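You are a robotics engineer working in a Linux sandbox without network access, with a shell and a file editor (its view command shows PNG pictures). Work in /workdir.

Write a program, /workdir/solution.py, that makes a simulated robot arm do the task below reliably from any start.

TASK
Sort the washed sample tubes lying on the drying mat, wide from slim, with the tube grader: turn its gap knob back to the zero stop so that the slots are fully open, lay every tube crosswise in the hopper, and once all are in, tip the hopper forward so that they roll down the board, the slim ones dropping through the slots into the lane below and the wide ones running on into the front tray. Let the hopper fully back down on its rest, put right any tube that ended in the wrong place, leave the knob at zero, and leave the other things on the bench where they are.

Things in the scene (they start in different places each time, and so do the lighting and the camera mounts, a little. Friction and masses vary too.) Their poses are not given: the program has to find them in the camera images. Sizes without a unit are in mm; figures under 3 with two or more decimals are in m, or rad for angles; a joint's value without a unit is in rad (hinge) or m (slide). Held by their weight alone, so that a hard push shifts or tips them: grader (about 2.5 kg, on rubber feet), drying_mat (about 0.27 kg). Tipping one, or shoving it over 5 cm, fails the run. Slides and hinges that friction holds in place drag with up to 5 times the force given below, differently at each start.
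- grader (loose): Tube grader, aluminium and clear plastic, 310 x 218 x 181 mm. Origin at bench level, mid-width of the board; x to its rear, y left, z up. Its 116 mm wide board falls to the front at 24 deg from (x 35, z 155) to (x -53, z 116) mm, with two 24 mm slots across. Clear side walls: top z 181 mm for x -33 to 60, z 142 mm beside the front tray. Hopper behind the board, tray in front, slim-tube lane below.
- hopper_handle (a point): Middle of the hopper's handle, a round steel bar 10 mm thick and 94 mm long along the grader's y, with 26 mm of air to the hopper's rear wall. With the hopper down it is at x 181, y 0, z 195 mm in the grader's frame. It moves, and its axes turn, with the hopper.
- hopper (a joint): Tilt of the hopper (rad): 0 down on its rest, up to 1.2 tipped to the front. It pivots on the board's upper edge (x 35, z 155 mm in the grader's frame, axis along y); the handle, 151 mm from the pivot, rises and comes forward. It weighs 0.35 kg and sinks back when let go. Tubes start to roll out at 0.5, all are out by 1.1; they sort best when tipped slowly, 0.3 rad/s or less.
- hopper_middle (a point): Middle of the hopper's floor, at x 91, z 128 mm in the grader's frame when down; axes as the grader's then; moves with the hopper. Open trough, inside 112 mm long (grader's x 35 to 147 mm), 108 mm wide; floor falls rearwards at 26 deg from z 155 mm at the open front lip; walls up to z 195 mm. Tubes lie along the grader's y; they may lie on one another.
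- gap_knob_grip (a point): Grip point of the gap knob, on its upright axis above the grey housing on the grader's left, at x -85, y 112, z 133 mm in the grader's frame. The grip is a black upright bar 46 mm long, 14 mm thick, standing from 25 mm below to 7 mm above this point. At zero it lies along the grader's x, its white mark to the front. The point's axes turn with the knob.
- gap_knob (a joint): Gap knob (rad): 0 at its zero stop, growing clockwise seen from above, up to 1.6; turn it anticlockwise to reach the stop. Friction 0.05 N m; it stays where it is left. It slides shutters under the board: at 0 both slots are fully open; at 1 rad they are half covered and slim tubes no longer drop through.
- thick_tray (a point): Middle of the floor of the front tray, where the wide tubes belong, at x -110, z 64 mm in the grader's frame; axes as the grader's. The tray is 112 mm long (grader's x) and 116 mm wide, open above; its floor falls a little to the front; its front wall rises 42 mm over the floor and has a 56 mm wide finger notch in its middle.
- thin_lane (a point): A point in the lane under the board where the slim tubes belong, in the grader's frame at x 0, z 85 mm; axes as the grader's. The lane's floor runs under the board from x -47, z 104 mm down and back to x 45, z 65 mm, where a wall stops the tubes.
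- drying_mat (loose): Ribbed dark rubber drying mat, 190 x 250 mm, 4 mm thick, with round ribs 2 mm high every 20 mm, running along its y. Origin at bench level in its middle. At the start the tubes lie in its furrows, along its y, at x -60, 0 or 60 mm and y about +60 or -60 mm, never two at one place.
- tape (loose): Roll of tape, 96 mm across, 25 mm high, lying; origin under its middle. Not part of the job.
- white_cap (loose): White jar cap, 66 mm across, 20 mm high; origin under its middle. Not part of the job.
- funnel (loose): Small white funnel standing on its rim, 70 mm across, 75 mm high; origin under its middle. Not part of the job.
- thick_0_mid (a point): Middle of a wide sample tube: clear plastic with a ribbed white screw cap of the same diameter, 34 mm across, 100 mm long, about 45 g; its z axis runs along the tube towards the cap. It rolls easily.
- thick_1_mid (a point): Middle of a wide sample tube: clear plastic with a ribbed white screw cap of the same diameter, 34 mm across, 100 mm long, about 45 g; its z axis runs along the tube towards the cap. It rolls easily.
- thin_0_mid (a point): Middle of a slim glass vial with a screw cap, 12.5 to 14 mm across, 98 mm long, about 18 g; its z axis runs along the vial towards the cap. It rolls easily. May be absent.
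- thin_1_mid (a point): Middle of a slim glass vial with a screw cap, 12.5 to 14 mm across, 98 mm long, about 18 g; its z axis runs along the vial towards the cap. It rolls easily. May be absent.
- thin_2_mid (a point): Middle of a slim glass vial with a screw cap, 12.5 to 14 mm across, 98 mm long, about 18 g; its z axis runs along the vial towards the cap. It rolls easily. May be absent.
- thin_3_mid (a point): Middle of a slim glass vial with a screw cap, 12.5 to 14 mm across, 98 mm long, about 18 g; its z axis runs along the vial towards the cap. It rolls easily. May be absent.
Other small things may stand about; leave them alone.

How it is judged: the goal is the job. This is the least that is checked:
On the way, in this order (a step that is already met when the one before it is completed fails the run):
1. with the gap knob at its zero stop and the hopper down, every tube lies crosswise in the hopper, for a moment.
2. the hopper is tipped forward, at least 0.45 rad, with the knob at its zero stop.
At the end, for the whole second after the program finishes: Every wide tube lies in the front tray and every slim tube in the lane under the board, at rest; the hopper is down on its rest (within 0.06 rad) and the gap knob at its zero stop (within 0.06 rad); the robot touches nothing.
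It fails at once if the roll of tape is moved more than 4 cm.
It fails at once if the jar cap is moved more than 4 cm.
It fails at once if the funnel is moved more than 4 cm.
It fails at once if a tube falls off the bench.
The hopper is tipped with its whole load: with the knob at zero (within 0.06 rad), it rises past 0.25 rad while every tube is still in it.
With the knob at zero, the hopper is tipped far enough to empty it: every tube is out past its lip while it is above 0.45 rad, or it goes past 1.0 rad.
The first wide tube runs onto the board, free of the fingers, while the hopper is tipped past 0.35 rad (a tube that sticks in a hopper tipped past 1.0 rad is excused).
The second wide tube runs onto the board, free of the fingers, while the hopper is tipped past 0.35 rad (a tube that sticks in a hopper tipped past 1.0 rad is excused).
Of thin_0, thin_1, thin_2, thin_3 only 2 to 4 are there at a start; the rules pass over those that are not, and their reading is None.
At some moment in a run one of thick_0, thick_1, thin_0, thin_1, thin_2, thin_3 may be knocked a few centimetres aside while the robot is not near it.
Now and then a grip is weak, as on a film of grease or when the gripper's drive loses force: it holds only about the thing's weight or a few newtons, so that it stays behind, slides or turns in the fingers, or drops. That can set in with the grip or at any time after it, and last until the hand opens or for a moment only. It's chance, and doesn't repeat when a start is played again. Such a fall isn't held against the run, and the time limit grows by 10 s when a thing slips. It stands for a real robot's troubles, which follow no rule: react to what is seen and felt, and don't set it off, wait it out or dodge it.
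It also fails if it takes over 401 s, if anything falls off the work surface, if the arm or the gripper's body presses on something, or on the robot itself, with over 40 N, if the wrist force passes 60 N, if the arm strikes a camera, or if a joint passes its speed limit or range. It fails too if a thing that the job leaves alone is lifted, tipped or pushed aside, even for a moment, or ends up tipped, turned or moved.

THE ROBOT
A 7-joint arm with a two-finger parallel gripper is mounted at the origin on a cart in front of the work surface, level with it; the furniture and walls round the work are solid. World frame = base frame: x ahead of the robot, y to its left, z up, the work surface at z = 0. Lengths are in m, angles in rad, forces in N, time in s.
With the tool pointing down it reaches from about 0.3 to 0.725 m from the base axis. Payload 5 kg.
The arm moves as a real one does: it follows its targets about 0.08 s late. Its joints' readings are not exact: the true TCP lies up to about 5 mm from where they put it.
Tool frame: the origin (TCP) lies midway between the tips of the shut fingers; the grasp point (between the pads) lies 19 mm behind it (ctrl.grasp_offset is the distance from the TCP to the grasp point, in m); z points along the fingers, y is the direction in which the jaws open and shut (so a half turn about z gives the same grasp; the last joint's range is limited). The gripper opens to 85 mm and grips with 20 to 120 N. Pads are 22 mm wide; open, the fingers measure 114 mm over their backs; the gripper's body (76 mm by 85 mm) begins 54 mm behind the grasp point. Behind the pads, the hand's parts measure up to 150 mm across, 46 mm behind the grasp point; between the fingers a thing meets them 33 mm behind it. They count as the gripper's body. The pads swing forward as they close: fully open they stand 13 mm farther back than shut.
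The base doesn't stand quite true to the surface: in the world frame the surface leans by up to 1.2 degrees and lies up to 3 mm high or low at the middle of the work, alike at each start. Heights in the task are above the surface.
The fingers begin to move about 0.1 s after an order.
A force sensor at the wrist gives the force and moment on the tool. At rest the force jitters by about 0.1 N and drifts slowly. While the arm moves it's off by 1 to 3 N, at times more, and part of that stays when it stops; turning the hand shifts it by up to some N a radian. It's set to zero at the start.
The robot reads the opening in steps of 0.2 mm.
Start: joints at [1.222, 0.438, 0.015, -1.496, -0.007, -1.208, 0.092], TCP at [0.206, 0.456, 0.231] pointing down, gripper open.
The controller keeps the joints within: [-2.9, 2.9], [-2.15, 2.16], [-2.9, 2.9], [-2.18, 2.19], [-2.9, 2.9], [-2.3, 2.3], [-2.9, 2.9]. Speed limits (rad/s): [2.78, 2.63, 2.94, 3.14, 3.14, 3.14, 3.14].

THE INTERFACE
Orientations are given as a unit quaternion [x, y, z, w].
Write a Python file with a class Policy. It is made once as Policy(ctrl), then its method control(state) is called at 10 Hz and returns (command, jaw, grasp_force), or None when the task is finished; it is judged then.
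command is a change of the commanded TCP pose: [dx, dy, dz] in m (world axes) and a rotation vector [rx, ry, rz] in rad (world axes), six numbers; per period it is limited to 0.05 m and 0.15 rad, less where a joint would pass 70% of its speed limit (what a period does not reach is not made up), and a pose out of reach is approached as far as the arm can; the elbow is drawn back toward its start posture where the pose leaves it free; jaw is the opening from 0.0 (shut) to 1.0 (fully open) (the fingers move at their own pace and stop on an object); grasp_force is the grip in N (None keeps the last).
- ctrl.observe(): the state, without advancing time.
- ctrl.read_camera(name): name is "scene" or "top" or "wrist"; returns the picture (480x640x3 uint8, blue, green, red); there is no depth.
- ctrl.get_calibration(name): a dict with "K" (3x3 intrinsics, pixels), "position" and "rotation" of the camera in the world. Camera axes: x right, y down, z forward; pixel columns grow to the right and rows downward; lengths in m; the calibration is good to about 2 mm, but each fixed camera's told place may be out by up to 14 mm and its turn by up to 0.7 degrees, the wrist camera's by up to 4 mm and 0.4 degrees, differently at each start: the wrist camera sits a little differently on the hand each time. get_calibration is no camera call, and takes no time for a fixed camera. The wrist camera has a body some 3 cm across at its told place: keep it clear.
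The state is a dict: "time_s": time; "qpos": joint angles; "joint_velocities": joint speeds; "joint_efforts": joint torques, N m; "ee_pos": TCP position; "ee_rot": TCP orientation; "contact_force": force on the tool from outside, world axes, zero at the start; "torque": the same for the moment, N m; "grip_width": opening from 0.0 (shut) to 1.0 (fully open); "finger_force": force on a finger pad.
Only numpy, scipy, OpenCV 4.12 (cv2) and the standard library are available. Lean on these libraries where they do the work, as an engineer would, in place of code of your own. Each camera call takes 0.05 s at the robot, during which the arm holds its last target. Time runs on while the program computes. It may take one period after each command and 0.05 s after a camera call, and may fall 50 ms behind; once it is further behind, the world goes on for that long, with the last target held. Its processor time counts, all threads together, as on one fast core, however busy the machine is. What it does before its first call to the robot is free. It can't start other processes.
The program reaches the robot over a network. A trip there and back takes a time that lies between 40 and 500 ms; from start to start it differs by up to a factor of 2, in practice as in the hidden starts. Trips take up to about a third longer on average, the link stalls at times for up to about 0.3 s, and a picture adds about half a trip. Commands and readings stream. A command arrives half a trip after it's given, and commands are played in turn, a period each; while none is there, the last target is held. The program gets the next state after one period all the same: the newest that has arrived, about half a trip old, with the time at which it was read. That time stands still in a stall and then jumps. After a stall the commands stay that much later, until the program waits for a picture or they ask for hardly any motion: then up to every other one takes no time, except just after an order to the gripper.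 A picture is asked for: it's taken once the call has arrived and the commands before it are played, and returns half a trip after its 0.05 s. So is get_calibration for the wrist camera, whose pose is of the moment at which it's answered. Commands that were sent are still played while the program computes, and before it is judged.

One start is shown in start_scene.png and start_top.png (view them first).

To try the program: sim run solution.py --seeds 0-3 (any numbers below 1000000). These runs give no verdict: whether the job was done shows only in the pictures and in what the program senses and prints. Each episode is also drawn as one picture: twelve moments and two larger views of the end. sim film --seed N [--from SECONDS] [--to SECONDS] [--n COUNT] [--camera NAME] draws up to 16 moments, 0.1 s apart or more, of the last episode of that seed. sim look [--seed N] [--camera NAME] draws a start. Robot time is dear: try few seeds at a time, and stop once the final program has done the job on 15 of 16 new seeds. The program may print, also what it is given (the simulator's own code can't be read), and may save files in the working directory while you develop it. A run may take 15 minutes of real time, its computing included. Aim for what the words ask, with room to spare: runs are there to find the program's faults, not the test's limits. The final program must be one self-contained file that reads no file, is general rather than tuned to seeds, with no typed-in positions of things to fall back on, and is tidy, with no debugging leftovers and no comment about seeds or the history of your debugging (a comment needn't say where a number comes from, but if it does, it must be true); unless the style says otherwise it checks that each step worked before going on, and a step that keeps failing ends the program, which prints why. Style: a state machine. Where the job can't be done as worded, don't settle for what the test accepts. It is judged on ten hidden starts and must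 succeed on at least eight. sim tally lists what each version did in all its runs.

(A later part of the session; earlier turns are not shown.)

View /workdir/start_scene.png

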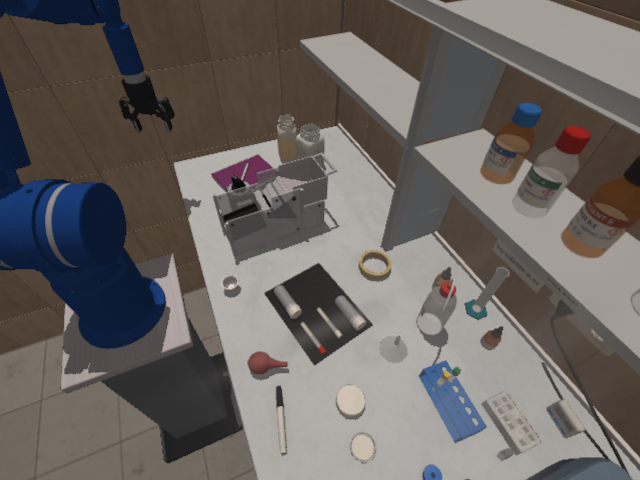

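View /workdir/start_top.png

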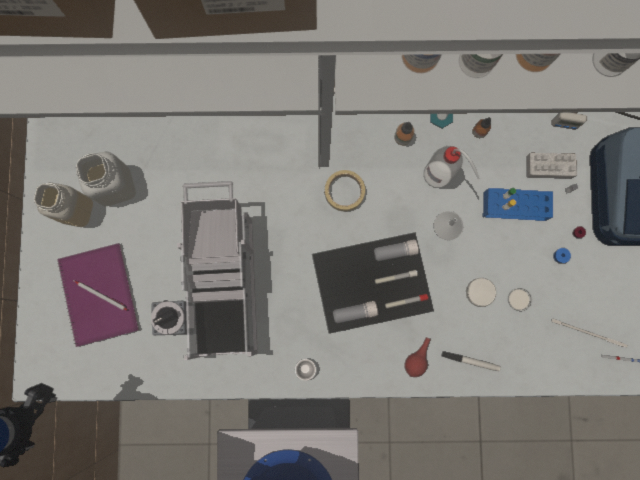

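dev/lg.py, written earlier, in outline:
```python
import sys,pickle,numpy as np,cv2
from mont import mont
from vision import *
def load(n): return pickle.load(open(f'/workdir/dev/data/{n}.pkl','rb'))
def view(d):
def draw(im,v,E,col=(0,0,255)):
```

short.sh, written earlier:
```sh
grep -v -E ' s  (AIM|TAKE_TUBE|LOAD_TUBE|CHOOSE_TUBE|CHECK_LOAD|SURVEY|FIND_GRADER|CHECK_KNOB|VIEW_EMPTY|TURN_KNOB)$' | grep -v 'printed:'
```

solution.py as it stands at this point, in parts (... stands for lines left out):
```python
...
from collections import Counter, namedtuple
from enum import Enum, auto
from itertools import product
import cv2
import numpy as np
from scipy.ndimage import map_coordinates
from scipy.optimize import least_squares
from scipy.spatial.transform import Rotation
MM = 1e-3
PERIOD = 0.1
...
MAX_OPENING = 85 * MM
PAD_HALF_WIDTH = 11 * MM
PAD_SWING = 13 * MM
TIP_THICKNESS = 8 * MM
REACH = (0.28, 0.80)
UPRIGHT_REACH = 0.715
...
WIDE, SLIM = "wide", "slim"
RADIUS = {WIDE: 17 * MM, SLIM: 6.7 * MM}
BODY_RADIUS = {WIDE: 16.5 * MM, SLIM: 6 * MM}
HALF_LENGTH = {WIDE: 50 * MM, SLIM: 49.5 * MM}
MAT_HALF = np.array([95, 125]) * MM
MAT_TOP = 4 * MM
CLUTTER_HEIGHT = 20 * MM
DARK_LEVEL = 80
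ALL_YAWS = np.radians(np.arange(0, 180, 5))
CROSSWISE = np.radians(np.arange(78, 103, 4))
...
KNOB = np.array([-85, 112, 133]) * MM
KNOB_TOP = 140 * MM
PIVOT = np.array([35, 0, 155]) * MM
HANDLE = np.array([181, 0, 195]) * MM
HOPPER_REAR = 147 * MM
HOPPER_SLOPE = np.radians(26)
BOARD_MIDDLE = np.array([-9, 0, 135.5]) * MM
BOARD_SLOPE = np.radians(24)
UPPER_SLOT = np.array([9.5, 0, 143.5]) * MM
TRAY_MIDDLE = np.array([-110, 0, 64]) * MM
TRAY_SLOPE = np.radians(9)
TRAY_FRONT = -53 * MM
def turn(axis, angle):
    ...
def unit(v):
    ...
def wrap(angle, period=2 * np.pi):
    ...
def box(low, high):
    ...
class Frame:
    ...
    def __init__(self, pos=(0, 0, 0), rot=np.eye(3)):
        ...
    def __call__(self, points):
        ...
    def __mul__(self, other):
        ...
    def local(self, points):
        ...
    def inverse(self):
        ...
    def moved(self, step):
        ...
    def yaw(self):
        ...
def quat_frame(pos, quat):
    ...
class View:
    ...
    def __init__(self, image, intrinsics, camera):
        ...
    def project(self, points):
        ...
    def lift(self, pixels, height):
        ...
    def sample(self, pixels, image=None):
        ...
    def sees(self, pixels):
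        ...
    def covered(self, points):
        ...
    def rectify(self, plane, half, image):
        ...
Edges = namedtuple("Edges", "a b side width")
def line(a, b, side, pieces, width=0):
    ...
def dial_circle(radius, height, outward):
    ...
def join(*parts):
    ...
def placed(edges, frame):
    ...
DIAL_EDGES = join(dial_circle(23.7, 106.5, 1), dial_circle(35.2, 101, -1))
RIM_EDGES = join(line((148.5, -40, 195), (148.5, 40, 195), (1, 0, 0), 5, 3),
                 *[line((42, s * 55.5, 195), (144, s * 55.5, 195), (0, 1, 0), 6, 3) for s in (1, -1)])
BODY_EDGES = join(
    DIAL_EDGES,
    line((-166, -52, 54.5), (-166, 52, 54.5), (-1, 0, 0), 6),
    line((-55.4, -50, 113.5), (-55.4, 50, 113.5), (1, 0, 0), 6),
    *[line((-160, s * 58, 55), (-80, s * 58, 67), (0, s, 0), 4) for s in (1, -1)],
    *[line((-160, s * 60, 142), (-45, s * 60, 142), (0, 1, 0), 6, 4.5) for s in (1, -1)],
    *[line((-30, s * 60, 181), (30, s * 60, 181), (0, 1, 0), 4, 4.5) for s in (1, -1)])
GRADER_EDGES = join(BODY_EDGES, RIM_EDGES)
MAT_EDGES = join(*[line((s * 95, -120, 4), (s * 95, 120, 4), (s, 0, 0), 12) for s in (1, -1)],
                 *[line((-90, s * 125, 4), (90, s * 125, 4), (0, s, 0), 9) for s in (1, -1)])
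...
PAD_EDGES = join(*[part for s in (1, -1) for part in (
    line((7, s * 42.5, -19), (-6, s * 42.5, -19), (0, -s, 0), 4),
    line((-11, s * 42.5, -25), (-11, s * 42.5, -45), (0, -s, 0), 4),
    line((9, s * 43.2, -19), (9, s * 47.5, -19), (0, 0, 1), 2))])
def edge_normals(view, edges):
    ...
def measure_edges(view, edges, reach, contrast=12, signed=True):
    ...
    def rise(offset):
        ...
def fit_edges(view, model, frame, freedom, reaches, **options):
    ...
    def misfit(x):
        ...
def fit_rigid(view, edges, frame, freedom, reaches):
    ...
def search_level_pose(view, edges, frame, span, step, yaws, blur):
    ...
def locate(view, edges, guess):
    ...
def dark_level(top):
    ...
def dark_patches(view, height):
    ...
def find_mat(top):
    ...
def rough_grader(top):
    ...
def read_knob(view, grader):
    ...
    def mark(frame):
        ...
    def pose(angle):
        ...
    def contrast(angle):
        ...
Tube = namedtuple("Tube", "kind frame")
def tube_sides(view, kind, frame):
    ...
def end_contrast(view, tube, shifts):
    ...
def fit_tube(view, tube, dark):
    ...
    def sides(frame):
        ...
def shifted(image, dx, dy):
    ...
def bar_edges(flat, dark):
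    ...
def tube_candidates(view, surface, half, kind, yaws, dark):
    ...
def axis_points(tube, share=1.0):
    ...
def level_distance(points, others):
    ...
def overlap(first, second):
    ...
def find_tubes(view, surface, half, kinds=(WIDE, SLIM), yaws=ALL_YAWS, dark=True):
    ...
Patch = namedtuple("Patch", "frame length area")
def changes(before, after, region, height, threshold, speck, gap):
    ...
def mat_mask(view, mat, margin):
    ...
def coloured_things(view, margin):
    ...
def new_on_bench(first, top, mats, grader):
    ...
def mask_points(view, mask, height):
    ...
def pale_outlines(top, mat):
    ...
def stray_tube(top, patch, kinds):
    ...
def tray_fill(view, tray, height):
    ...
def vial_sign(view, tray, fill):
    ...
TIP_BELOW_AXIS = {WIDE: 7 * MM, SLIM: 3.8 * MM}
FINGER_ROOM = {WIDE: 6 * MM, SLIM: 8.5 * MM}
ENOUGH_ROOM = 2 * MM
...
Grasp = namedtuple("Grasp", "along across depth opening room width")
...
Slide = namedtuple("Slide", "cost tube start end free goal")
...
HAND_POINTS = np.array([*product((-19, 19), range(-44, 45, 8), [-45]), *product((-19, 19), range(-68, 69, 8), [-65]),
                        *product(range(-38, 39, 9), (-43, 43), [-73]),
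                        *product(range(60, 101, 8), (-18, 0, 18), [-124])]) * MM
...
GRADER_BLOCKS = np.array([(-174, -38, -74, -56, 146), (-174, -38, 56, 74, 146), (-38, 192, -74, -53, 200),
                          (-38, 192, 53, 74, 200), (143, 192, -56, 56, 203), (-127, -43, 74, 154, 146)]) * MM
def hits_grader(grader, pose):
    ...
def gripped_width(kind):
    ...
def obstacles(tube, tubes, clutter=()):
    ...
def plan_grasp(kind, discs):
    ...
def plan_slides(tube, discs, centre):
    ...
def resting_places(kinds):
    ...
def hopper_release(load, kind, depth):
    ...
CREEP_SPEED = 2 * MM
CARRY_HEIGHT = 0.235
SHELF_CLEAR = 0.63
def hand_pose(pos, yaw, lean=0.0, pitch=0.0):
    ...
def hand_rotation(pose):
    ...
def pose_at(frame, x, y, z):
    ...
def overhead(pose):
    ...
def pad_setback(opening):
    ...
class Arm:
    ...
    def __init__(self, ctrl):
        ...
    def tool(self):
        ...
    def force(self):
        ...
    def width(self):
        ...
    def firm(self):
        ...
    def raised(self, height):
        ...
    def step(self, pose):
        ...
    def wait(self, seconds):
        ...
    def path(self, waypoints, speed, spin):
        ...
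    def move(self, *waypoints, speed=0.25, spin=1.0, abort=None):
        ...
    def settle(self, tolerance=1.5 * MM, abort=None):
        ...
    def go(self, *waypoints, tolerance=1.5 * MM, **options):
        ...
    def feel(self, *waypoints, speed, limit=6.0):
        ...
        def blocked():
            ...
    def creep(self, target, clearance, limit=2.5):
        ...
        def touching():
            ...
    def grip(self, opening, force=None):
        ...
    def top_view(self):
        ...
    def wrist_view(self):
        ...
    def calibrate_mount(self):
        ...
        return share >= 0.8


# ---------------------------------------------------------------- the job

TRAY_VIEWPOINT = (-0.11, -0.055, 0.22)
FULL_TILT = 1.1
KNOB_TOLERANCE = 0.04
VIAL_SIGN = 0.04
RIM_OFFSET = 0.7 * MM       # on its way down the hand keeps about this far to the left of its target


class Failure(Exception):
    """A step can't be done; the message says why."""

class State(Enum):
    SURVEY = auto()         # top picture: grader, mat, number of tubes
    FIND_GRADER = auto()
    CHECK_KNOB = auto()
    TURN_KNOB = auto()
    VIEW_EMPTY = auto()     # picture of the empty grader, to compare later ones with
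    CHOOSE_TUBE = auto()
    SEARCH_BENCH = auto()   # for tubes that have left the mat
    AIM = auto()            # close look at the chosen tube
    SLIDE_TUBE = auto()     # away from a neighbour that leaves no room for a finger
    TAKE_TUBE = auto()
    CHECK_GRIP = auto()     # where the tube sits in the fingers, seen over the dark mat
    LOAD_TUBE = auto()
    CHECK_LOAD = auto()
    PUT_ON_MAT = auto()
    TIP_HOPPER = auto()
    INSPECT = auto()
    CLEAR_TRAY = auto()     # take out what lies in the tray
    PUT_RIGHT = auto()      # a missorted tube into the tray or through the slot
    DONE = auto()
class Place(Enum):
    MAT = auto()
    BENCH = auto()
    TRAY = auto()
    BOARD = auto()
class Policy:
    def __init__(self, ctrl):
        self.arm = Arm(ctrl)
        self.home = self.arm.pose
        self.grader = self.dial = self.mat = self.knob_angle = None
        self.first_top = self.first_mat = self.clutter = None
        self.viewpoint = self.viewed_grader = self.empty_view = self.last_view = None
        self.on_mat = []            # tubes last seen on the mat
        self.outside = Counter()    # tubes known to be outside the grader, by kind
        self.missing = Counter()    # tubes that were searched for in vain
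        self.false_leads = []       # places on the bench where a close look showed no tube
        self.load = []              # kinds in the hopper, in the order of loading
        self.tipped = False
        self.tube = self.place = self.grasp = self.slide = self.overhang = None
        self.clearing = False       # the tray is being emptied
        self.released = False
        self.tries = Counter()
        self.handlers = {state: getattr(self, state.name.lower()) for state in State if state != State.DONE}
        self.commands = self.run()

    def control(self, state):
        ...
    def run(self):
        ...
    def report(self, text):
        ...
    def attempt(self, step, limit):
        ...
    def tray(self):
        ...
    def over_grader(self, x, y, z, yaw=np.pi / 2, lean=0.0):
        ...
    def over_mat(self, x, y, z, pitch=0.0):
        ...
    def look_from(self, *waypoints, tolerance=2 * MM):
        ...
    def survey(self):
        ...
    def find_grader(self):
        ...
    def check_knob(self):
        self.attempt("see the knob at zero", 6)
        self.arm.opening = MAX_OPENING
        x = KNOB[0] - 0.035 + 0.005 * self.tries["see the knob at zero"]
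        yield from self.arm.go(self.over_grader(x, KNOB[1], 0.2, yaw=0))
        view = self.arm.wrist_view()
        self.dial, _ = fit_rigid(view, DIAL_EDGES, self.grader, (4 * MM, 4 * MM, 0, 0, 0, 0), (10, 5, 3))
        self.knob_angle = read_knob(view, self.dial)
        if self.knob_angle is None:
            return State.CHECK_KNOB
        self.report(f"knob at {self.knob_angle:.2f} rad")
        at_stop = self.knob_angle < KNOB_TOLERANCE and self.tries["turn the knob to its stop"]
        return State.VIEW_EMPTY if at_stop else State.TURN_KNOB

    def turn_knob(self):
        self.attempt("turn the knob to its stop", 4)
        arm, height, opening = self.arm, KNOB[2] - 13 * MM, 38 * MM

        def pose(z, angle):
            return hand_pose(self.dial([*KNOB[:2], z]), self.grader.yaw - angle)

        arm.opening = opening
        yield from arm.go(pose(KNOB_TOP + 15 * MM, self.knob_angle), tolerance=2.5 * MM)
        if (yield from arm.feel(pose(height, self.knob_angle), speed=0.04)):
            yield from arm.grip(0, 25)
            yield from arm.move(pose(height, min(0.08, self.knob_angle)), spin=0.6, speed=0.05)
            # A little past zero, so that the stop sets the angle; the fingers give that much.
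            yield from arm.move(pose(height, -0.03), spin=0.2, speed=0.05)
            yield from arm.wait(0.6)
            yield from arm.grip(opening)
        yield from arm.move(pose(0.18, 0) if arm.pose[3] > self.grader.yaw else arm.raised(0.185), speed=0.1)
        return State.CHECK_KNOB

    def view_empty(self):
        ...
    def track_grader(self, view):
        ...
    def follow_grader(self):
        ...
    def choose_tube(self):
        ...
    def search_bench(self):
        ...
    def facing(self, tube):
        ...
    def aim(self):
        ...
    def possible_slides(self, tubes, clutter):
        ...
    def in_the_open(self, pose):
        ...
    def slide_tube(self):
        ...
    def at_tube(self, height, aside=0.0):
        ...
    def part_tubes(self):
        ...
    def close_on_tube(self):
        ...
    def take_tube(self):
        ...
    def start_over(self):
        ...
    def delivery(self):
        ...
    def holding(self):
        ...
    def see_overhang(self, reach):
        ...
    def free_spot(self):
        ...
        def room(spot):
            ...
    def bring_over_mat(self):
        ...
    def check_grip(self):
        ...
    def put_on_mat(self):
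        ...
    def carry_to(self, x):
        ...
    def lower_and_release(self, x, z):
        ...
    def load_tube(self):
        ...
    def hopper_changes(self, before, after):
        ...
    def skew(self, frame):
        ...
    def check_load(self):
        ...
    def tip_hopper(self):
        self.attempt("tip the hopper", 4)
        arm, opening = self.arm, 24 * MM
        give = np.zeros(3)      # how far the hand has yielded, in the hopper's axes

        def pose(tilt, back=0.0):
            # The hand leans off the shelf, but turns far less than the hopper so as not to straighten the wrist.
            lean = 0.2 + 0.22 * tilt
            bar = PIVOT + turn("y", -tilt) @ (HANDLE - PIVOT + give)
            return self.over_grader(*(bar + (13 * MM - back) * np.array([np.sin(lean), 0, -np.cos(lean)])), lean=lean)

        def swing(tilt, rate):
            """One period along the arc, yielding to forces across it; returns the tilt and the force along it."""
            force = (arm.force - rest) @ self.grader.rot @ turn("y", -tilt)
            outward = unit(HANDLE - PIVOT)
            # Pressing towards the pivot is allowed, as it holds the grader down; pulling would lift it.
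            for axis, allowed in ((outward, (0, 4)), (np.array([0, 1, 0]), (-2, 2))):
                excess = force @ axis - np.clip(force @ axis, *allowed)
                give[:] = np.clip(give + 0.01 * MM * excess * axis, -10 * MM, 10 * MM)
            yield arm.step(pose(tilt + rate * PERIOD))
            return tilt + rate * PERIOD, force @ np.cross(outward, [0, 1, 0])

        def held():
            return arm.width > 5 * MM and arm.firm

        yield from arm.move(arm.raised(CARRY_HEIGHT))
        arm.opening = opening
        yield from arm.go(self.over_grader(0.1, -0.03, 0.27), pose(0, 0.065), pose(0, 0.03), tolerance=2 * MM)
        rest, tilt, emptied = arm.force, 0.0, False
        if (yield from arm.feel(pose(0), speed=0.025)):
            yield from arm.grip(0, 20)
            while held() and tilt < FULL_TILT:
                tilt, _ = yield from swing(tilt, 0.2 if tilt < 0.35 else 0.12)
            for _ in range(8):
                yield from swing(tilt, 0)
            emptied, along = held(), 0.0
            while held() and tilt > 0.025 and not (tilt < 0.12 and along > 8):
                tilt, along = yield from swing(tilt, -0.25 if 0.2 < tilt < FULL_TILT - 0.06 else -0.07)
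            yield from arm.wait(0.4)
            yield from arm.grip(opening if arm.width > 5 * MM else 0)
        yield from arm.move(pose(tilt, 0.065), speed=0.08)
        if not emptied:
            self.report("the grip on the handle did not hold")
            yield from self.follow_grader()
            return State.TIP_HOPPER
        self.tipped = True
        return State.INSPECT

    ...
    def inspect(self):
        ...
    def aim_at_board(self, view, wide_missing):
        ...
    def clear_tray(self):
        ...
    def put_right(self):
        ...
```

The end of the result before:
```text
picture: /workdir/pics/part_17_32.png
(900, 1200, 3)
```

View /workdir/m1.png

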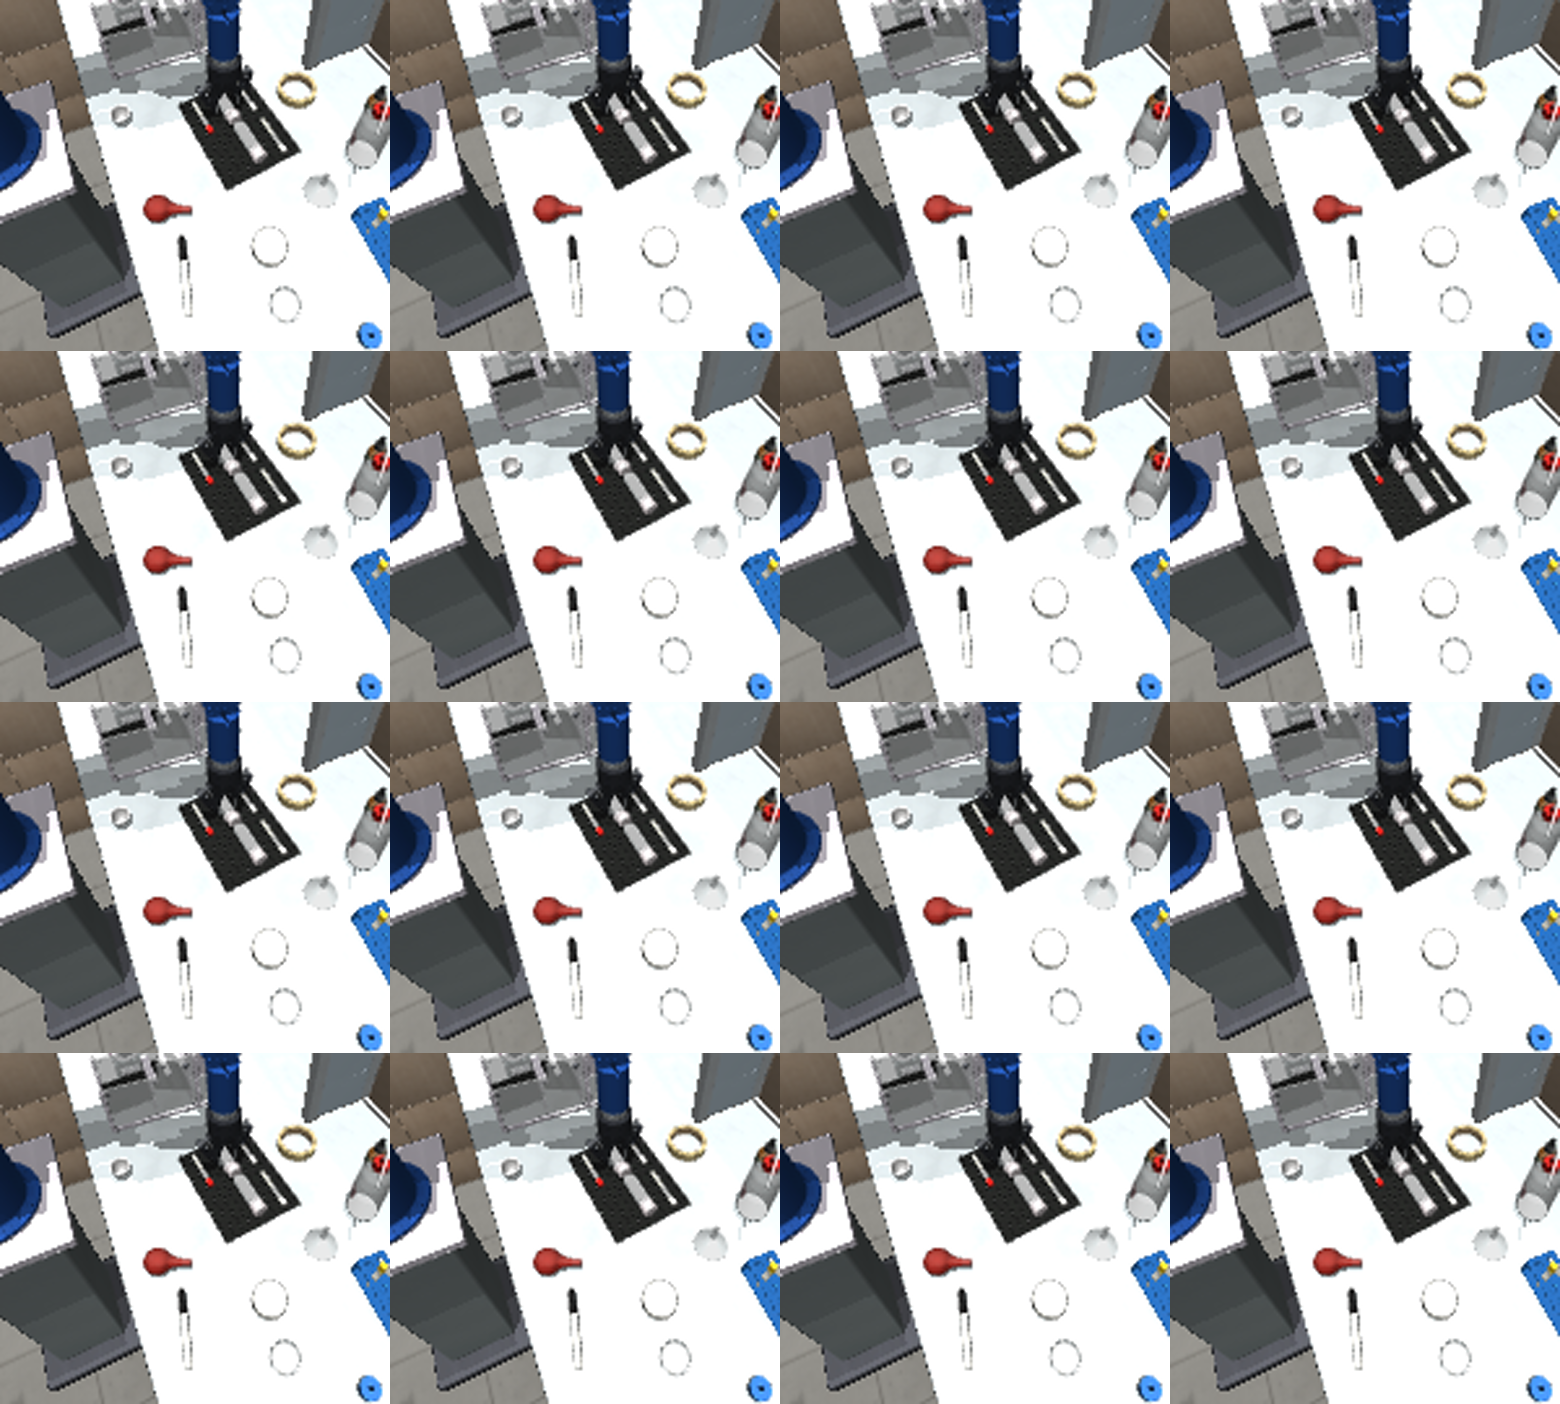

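```bash
cd /workdir; sim film --seed 32 --from 18 --to 33 --n 16 --camera scene; python3 -c "
import cv2,numpy as np
im=cv2.imread('pics/part_18_32.png'); print(im.shape)
t=[cv2.resize(im[r*225+90:r*225+225,c*300+60:c*300+210],None,fx=2.2,fy=2.2,interpolation=cv2.INTER_CUBIC) for r in range(4) for c in range(4)]
cv2.imwrite('m1.png',np.vstack([np.hstack(t[i:i+4]) for i in range(0,16,4)]))"
```

View /workdir/m1.png

```text
picture: /workdir/pics/part_18_32.png
(900, 1200, 3)
```

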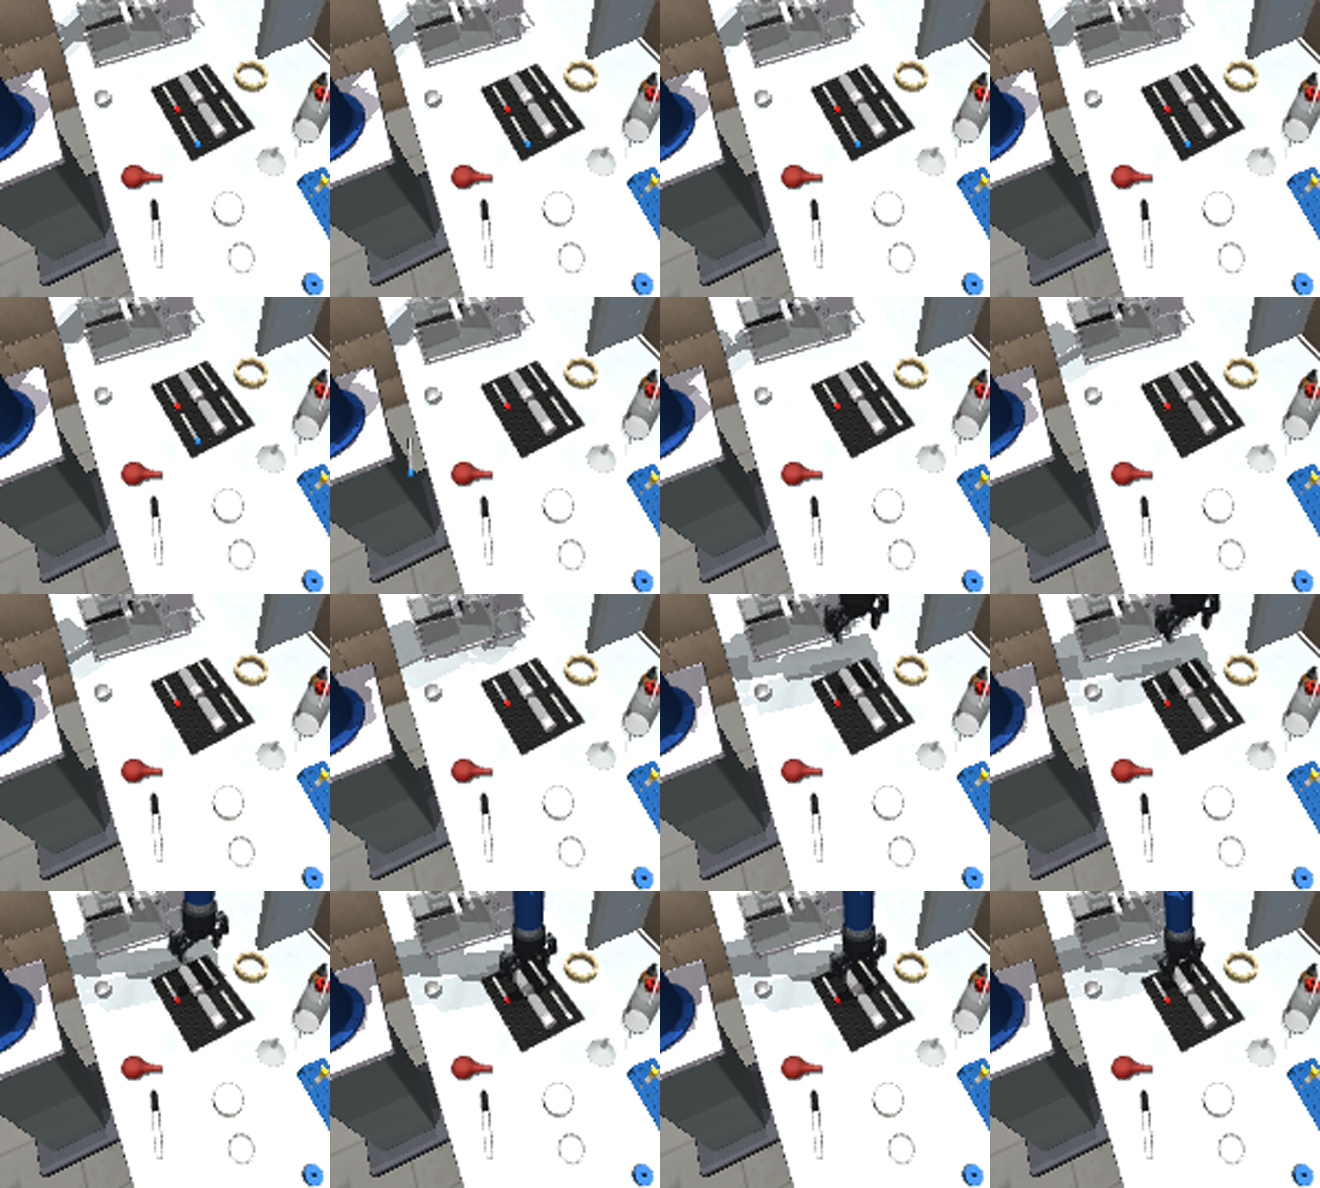

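```bash
cd /workdir; sim film --seed 32 --from 76.8 --to 80.0 --n 16 --camera wrist;  sim film --seed 32 --from 110.2 --to 113.6 --n 16 --camera wrist; sed -n '/^seed 31: ran/,/^seed 32/p' dev/o_1.txt | tr -s ' ' | tr '\n' ';'
```

View /workdir/pics/part_19_32.png

View /workdir/pics/part_20_32.png

```text
picture: /workdir/pics/part_19_32.png
picture: /workdir/pics/part_20_32.png
seed 31: ran (255.13 s, 6.22 s of it while the program computed); peaks (forces smoothed over 0.04 s; joint_speed as a share of its limit): {'wrist_N': 14.77, 'joint_speed': 0.38}; printed:; 0.2 s SURVEY; 0.2 s 2 wide and 3 slim tubes; 0.2 s FIND_GRADER; 6.5 s CHECK_KNOB; 11.0 s knob at 1.01 rad; 11.0 s TURN_KNOB; 21.3 s CHECK_KNOB; 24.2 s knob at 0.00 rad; 24.2 s VIEW_EMPTY; 29.0 s CHOOSE_TUBE; 32.1 s AIM; 35.5 s TAKE_TUBE; 42.1 s LOAD_TUBE; 52.1 s CHECK_LOAD; 54.5 s CHOOSE_TUBE; 57.7 s AIM; 61.0 s TAKE_TUBE; 67.7 s LOAD_TUBE; 78.0 s CHECK_LOAD; 80.3 s CHOOSE_TUBE; 83.5 s AIM; 86.7 s TAKE_TUBE; 94.2 s no firm grip on the tube; 94.2 s CHOOSE_TUBE; 98.0 s AIM; 101.2 s TAKE_TUBE; 107.3 s LOAD_TUBE; 117.2 s CHECK_LOAD; 119.5 s CHOOSE_TUBE; 122.6 s AIM; 125.9 s TAKE_TUBE; 132.0 s LOAD_TUBE; 142.3 s CHECK_LOAD; 144.5 s CHOOSE_TUBE; 147.7 s SEARCH_BENCH; 156.3 s AIM; 160.4 s SLIDE_TUBE; 168.4 s CHOOSE_TUBE; 172.5 s SEARCH_BENCH; 181.3 s AIM; 185.7 s TAKE_TUBE; 201.7 s CHECK_GRIP; 204.9 s LOAD_TUBE; 214.5 s CHECK_LOAD; 216.7 s CHOOSE_TUBE; 219.9 s TIP_HOPPER; 245.6 s INSPECT; 253.6 s done: the tubes are sorted;seed 32: ran (198.22 s, 6.97 s of it while the program computed);
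```

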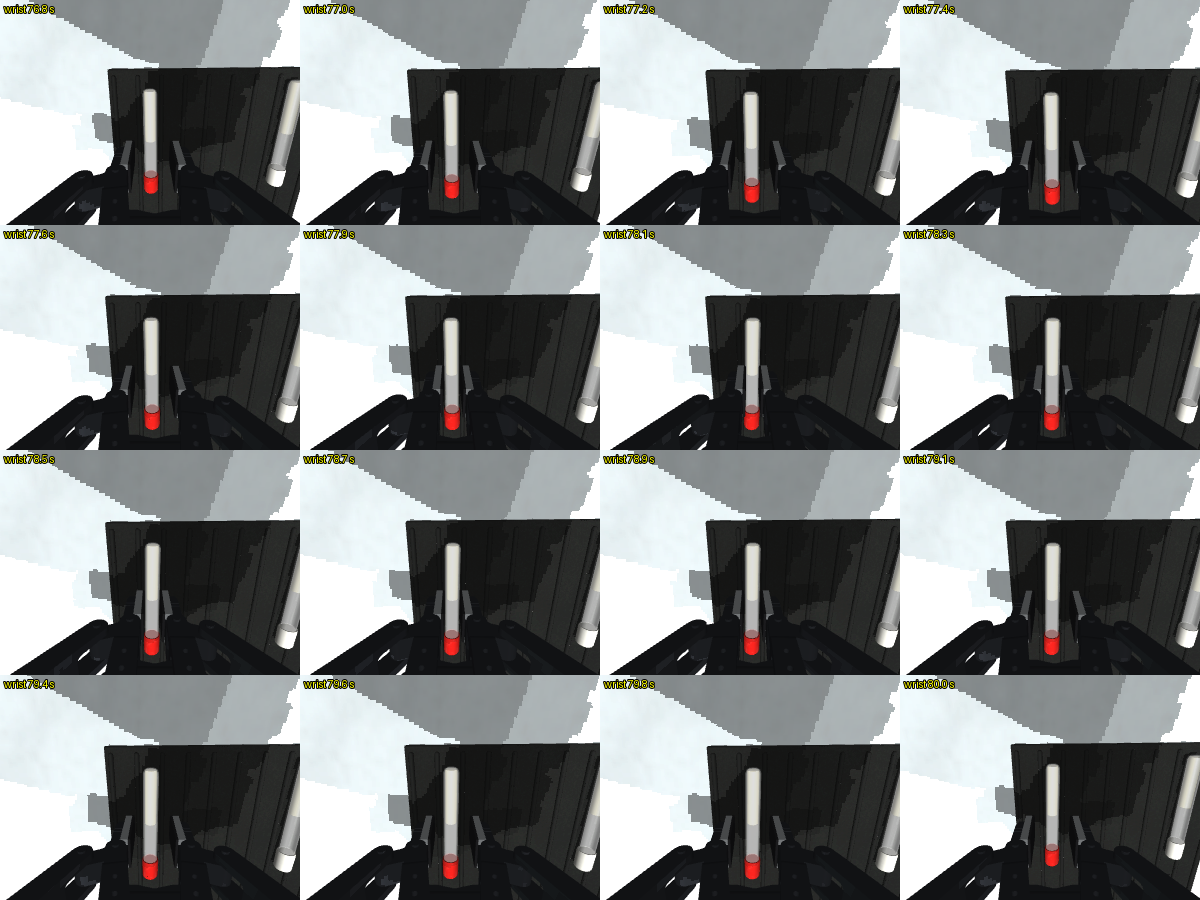

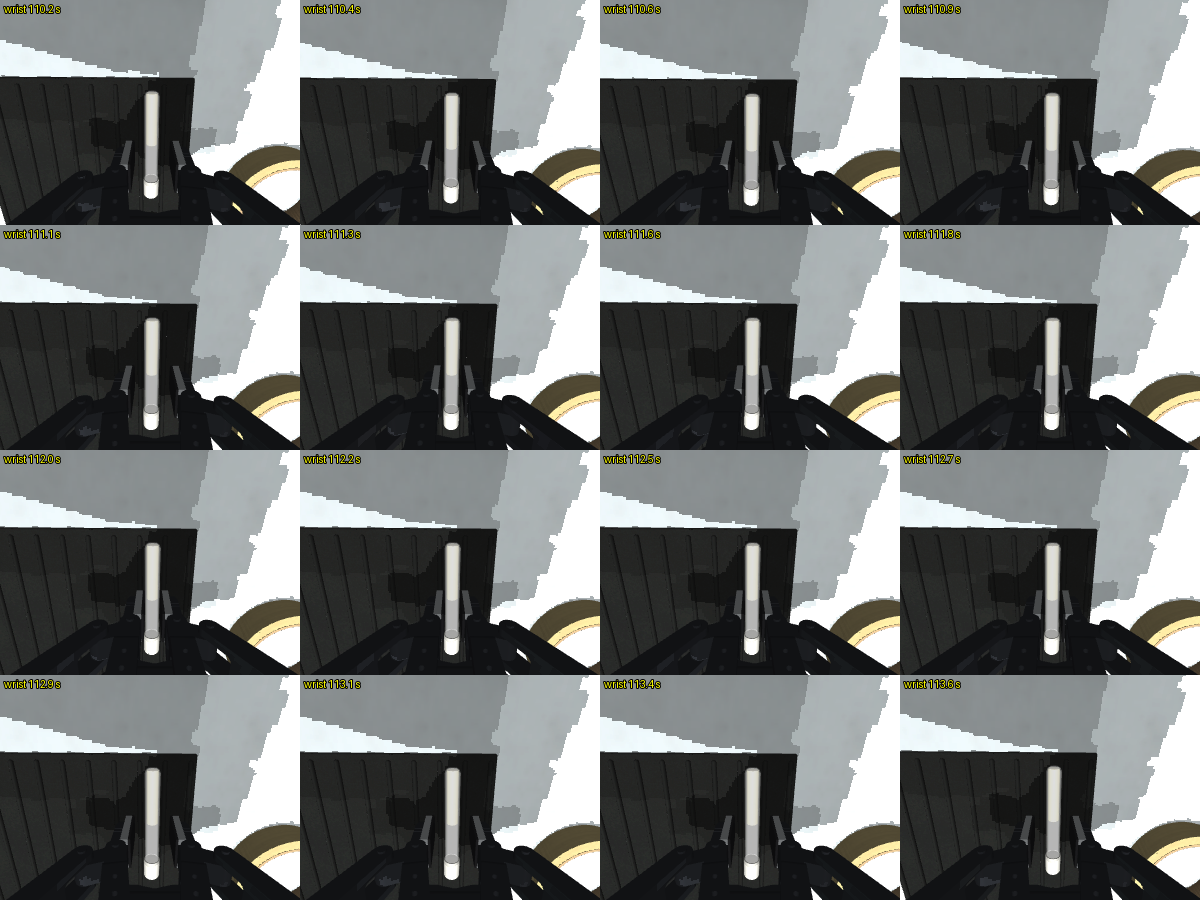

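```bash
cd /workdir/dev; cat > /tmp/g.py <<'E'
import sys; sys.path.insert(0,'/workdir/dev')
from lg import *
np.set_printoptions(precision=2)
for n in ['a20','a21','c21','a22','a23','a24','a25','a8','a2','a4','nk2']:
    L=load(n); T=[r[1:] for r in L['trace'] if r[0]=='TURN_KNOB']; A=np.array(T)
    if A.shape[1]>24: A=np.delete(A,9,1)
    A=A[A[:,15]<15]
    d=[d for d in L['views'] if d['state']=='CHECK_KNOB'][-1]; v=view(d); G=Frame(*d['grader'])
    dial,_=fit_rigid(v,DIAL_EDGES,G,(4*MM,4*MM,0,0,0,0),(10,5,3))
    G2=Frame(*[e for e in L['views'] if e['t']>d['t'] and e['state'] in('CHOOSE_TUBE','INSPECT')][0]['grader'])
    print(n,'read %.3f'%read_knob(v,dial),'dyaw %.3f'%(G2.yaw-G.yaw),'Tz',A[-24::2,14],'F',np.round(A[-4,9:12]),'w',A[[5,-3],15])
E
python3 /tmp/g.py
```

```text
a20 read -0.009 dyaw 0.002 Tz [-0.06 -0.05 -0.05 -0.06 -0.04 -0.03 -0.05 -0.05 -0.38 -0.4  -0.34 -0.38] F [  1.  -2. -16.] w [13.11 13.11]
a21 read 0.015 dyaw 0.004 Tz [-0.06 -0.09 -0.08 -0.08 -0.07 -0.06 -0.06 -0.07 -0.54 -0.71 -0.73 -0.74] F [ 0. -1.  6.] w [13.11 13.11]
c21 read 0.015 dyaw 0.004 Tz [-0.07 -0.06 -0.08 -0.07 -0.07 -0.05 -0.07 -0.26 -0.62 -0.7  -0.73 -0.62] F [ 0. -0.  4.] w [13.11 13.11]
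a22 read 0.015 dyaw -0.006 Tz [-0.07 -0.05 -0.05 -0.07 -0.05 -0.06 -0.08 -0.07 -0.45 -0.47 -0.56 -0.59] F [  1.  -3. -16.] w [13.11 13.11]
a23 read -0.002 dyaw 0.002 Tz [-0.06 -0.02 -0.05 -0.05 -0.02 -0.05 -0.05 -0.04 -0.42 -0.48 -0.45 -0.54] F [ -1.  -3. -16.] w [13.11 13.11]
a24 read 0.017 dyaw -0.007 Tz [-0.06 -0.06 -0.06 -0.08 -0.06 -0.07 -0.07 -0.07 -0.48 -0.52 -0.58 -0.57] F [ -1.  -2. -17.] w [13.11 13.11]
a25 read -0.000 dyaw 0.002 Tz [-0.07 -0.05 -0.07 -0.06 -0.07 -0.06 -0.06 -0.07 -0.55 -0.63 -0.6  -0.43] F [ -2.   1. -14.] w [13.11 13.11]
a8 read 0.010 dyaw 0.005 Tz [-0.07 -0.07 -0.06 -0.08 -0.07 -0.08 -0.08 -0.07 -0.58 -0.47 -0.47 -0.52] F [ -0.  -0. -15.] w [13.11 13.11]
a2 read -0.000 dyaw 0.006 Tz [-0.06 -0.06 -0.05 -0.05 -0.06 -0.06 -0.05 -0.06 -0.55 -0.61 -0.65 -0.56] F [ 2. -2. -1.] w [13.11 13.11]
a4 read 0.004 dyaw -0.006 Tz [-0.07 -0.07 -0.07 -0.08 -0.07 -0.08 -0.08 -0.09 -0.46 -0.59 -0.56 -0.57] F [ 4. -0. -8.] w [13.11 13.11]
nk2 read -0.000 dyaw 0.002 Tz [-0.07 -0.07 -0.07 -0.06 -0.07 -0.07 -0.06 -0.06 -0.25 -0.4  -0.42 -0.43] F [-4. -1. -5.] w [13.11 13.11]
```

```bash
cd /workdir/dev; cat > /tmp/e.py <<'E'
p=open('policy.py').read()
def rep(s,a,b):
    assert s.count(a)==1,(s.count(a),a); return s.replace(a,b)
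p=rep(p,"KNOB_TOLERANCE = 0.04\n","STOP_TORQUE = 0.3           # N m, more than the knob's friction can be\n")
p=rep(p,'''        self.report(f"knob at {self.knob_angle:.2f} rad")
        at_stop = self.knob_angle < KNOB_TOLERANCE and self.tries["turn the knob to its stop"]
''','''        self.report(f"knob seen at {self.knob_angle:.2f} rad{', stop felt' if self.felt_stop else ''}")
        # The picture is good to a few hundredths of a radian; a stop that was felt is more exact.
        at_stop = self.tries["turn the knob to its stop"] and self.knob_angle < (0.07 if self.felt_stop else 0.02)
''')
p=rep(p,'''        arm.opening = opening
        yield from arm.go(pose(KNOB_TOP + 15 * MM, self.knob_angle), tolerance=2.5 * MM)
        if (yield from arm.feel(pose(height, self.knob_angle), speed=0.04)):
''','''        arm.opening, self.felt_stop = opening, False
        yield from arm.go(pose(KNOB_TOP + 15 * MM, self.knob_angle), tolerance=2.5 * MM)
        if (yield from arm.feel(pose(height, self.knob_angle), speed=0.04)):
            rest = arm.state["torque"][2]
''')
p=rep(p,'''pose(height, -0.03), spin=0.2, speed=0.05)
            yield from arm.wait(0.6)
''','''pose(height, -0.02 - 0.01 * self.tries["turn the knob to its stop"]), spin=0.2,
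                                speed=0.05)
            yield from arm.wait(0.8)
            self.felt_stop = rest - arm.state["torque"][2] > STOP_TORQUE
''')
p=rep(p,'''            yield from arm.move(pose(height, -0.02 - 0.01 * self.tries["turn the knob to its stop"]), spin=0.2,
                                speed=0.05)''','''            past = 0.02 + 0.01 * self.tries["turn the knob to its stop"]
            yield from arm.move(pose(height, -past), spin=0.2, speed=0.05)''')
p=rep(p,"        self.tipped = False\n","        self.felt_stop = self.tipped = False\n")
open('policy.py','w').write(p)
E
python3 /tmp/e.py; cat vision.py policy.py > ../solution.py; cd ..; awk 'length>120' solution.py; grep -n "KNOB_TOL" solution.py; sim run solution.py --seeds 33-36 | tee dev/o_2.txt | sh dev/short.sh; sim tally | tail -1
```

```text
seed 33: ran (195.05 s, 5.29 s of it while the program computed)
  peaks (forces smoothed over 0.04 s; joint_speed as a share of its limit): {'wrist_N': 18.01, 'joint_speed': 0.38}
       0.2 s  2 wide and 4 slim tubes
      11.1 s  knob seen at 0.64 rad
      24.1 s  knob seen at 0.00 rad, stop felt
     154.9 s  SEARCH_BENCH
     164.1 s  not found within reach on the bench: {'wide': 1}
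     164.1 s  TIP_HOPPER
     188.3 s  INSPECT
     193.5 s  giving up in INSPECT: the rest are sorted, but these tubes were never found: {'wide': 1}
seed 34: ran (193.12 s, 5.1 s of it while the program computed)
  peaks (forces smoothed over 0.04 s; joint_speed as a share of its limit): {'wrist_N': 16.62, 'joint_speed': 0.38}
       0.2 s  2 wide and 3 slim tubes
      11.0 s  knob seen at 0.84 rad
      24.4 s  knob seen at 0.01 rad, stop felt
     157.9 s  TIP_HOPPER
     183.5 s  INSPECT
     191.6 s  done: the tubes are sorted
seed 35: ran (190.56 s, 6.19 s of it while the program computed)
  peaks (forces smoothed over 0.04 s; joint_speed as a share of its limit): {'wrist_N': 22.22, 'joint_speed': 0.38}
       0.1 s  2 wide and 4 slim tubes
       9.0 s  knob seen at 0.72 rad
      20.4 s  knob seen at 0.01 rad, stop felt
     159.9 s  TIP_HOPPER
     184.8 s  INSPECT
     189.2 s  done: the tubes are sorted
seed 36: ran (183.85 s, 5.33 s of it while the program computed)
  peaks (forces smoothed over 0.04 s; joint_speed as a share of its limit): {'wrist_N': 24.66, 'joint_speed': 0.39}
       0.2 s  2 wide and 3 slim tubes
      10.4 s  knob seen at 0.86 rad
      23.2 s  knob seen at 0.03 rad, stop felt
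     150.0 s  TIP_HOPPER
     174.9 s  INSPECT
     182.3 s  done: the tubes are sorted
seed 33 drawn, picture: /workdir/pics/film_38_33.png
seed 34 drawn, picture: /workdir/pics/film_38_34.png
seed 35 drawn, picture: /workdir/pics/film_38_35.png
seed 36 drawn, picture: /workdir/pics/film_38_36.png
4 run
version 21, solution.py as it stands: 4 runs, on seeds 33-36; peak wrist force 25 N, highest fall 767 mm, largest shift of a thing to be left alone 0 mm
```

View /workdir/pics/film_38_33.png

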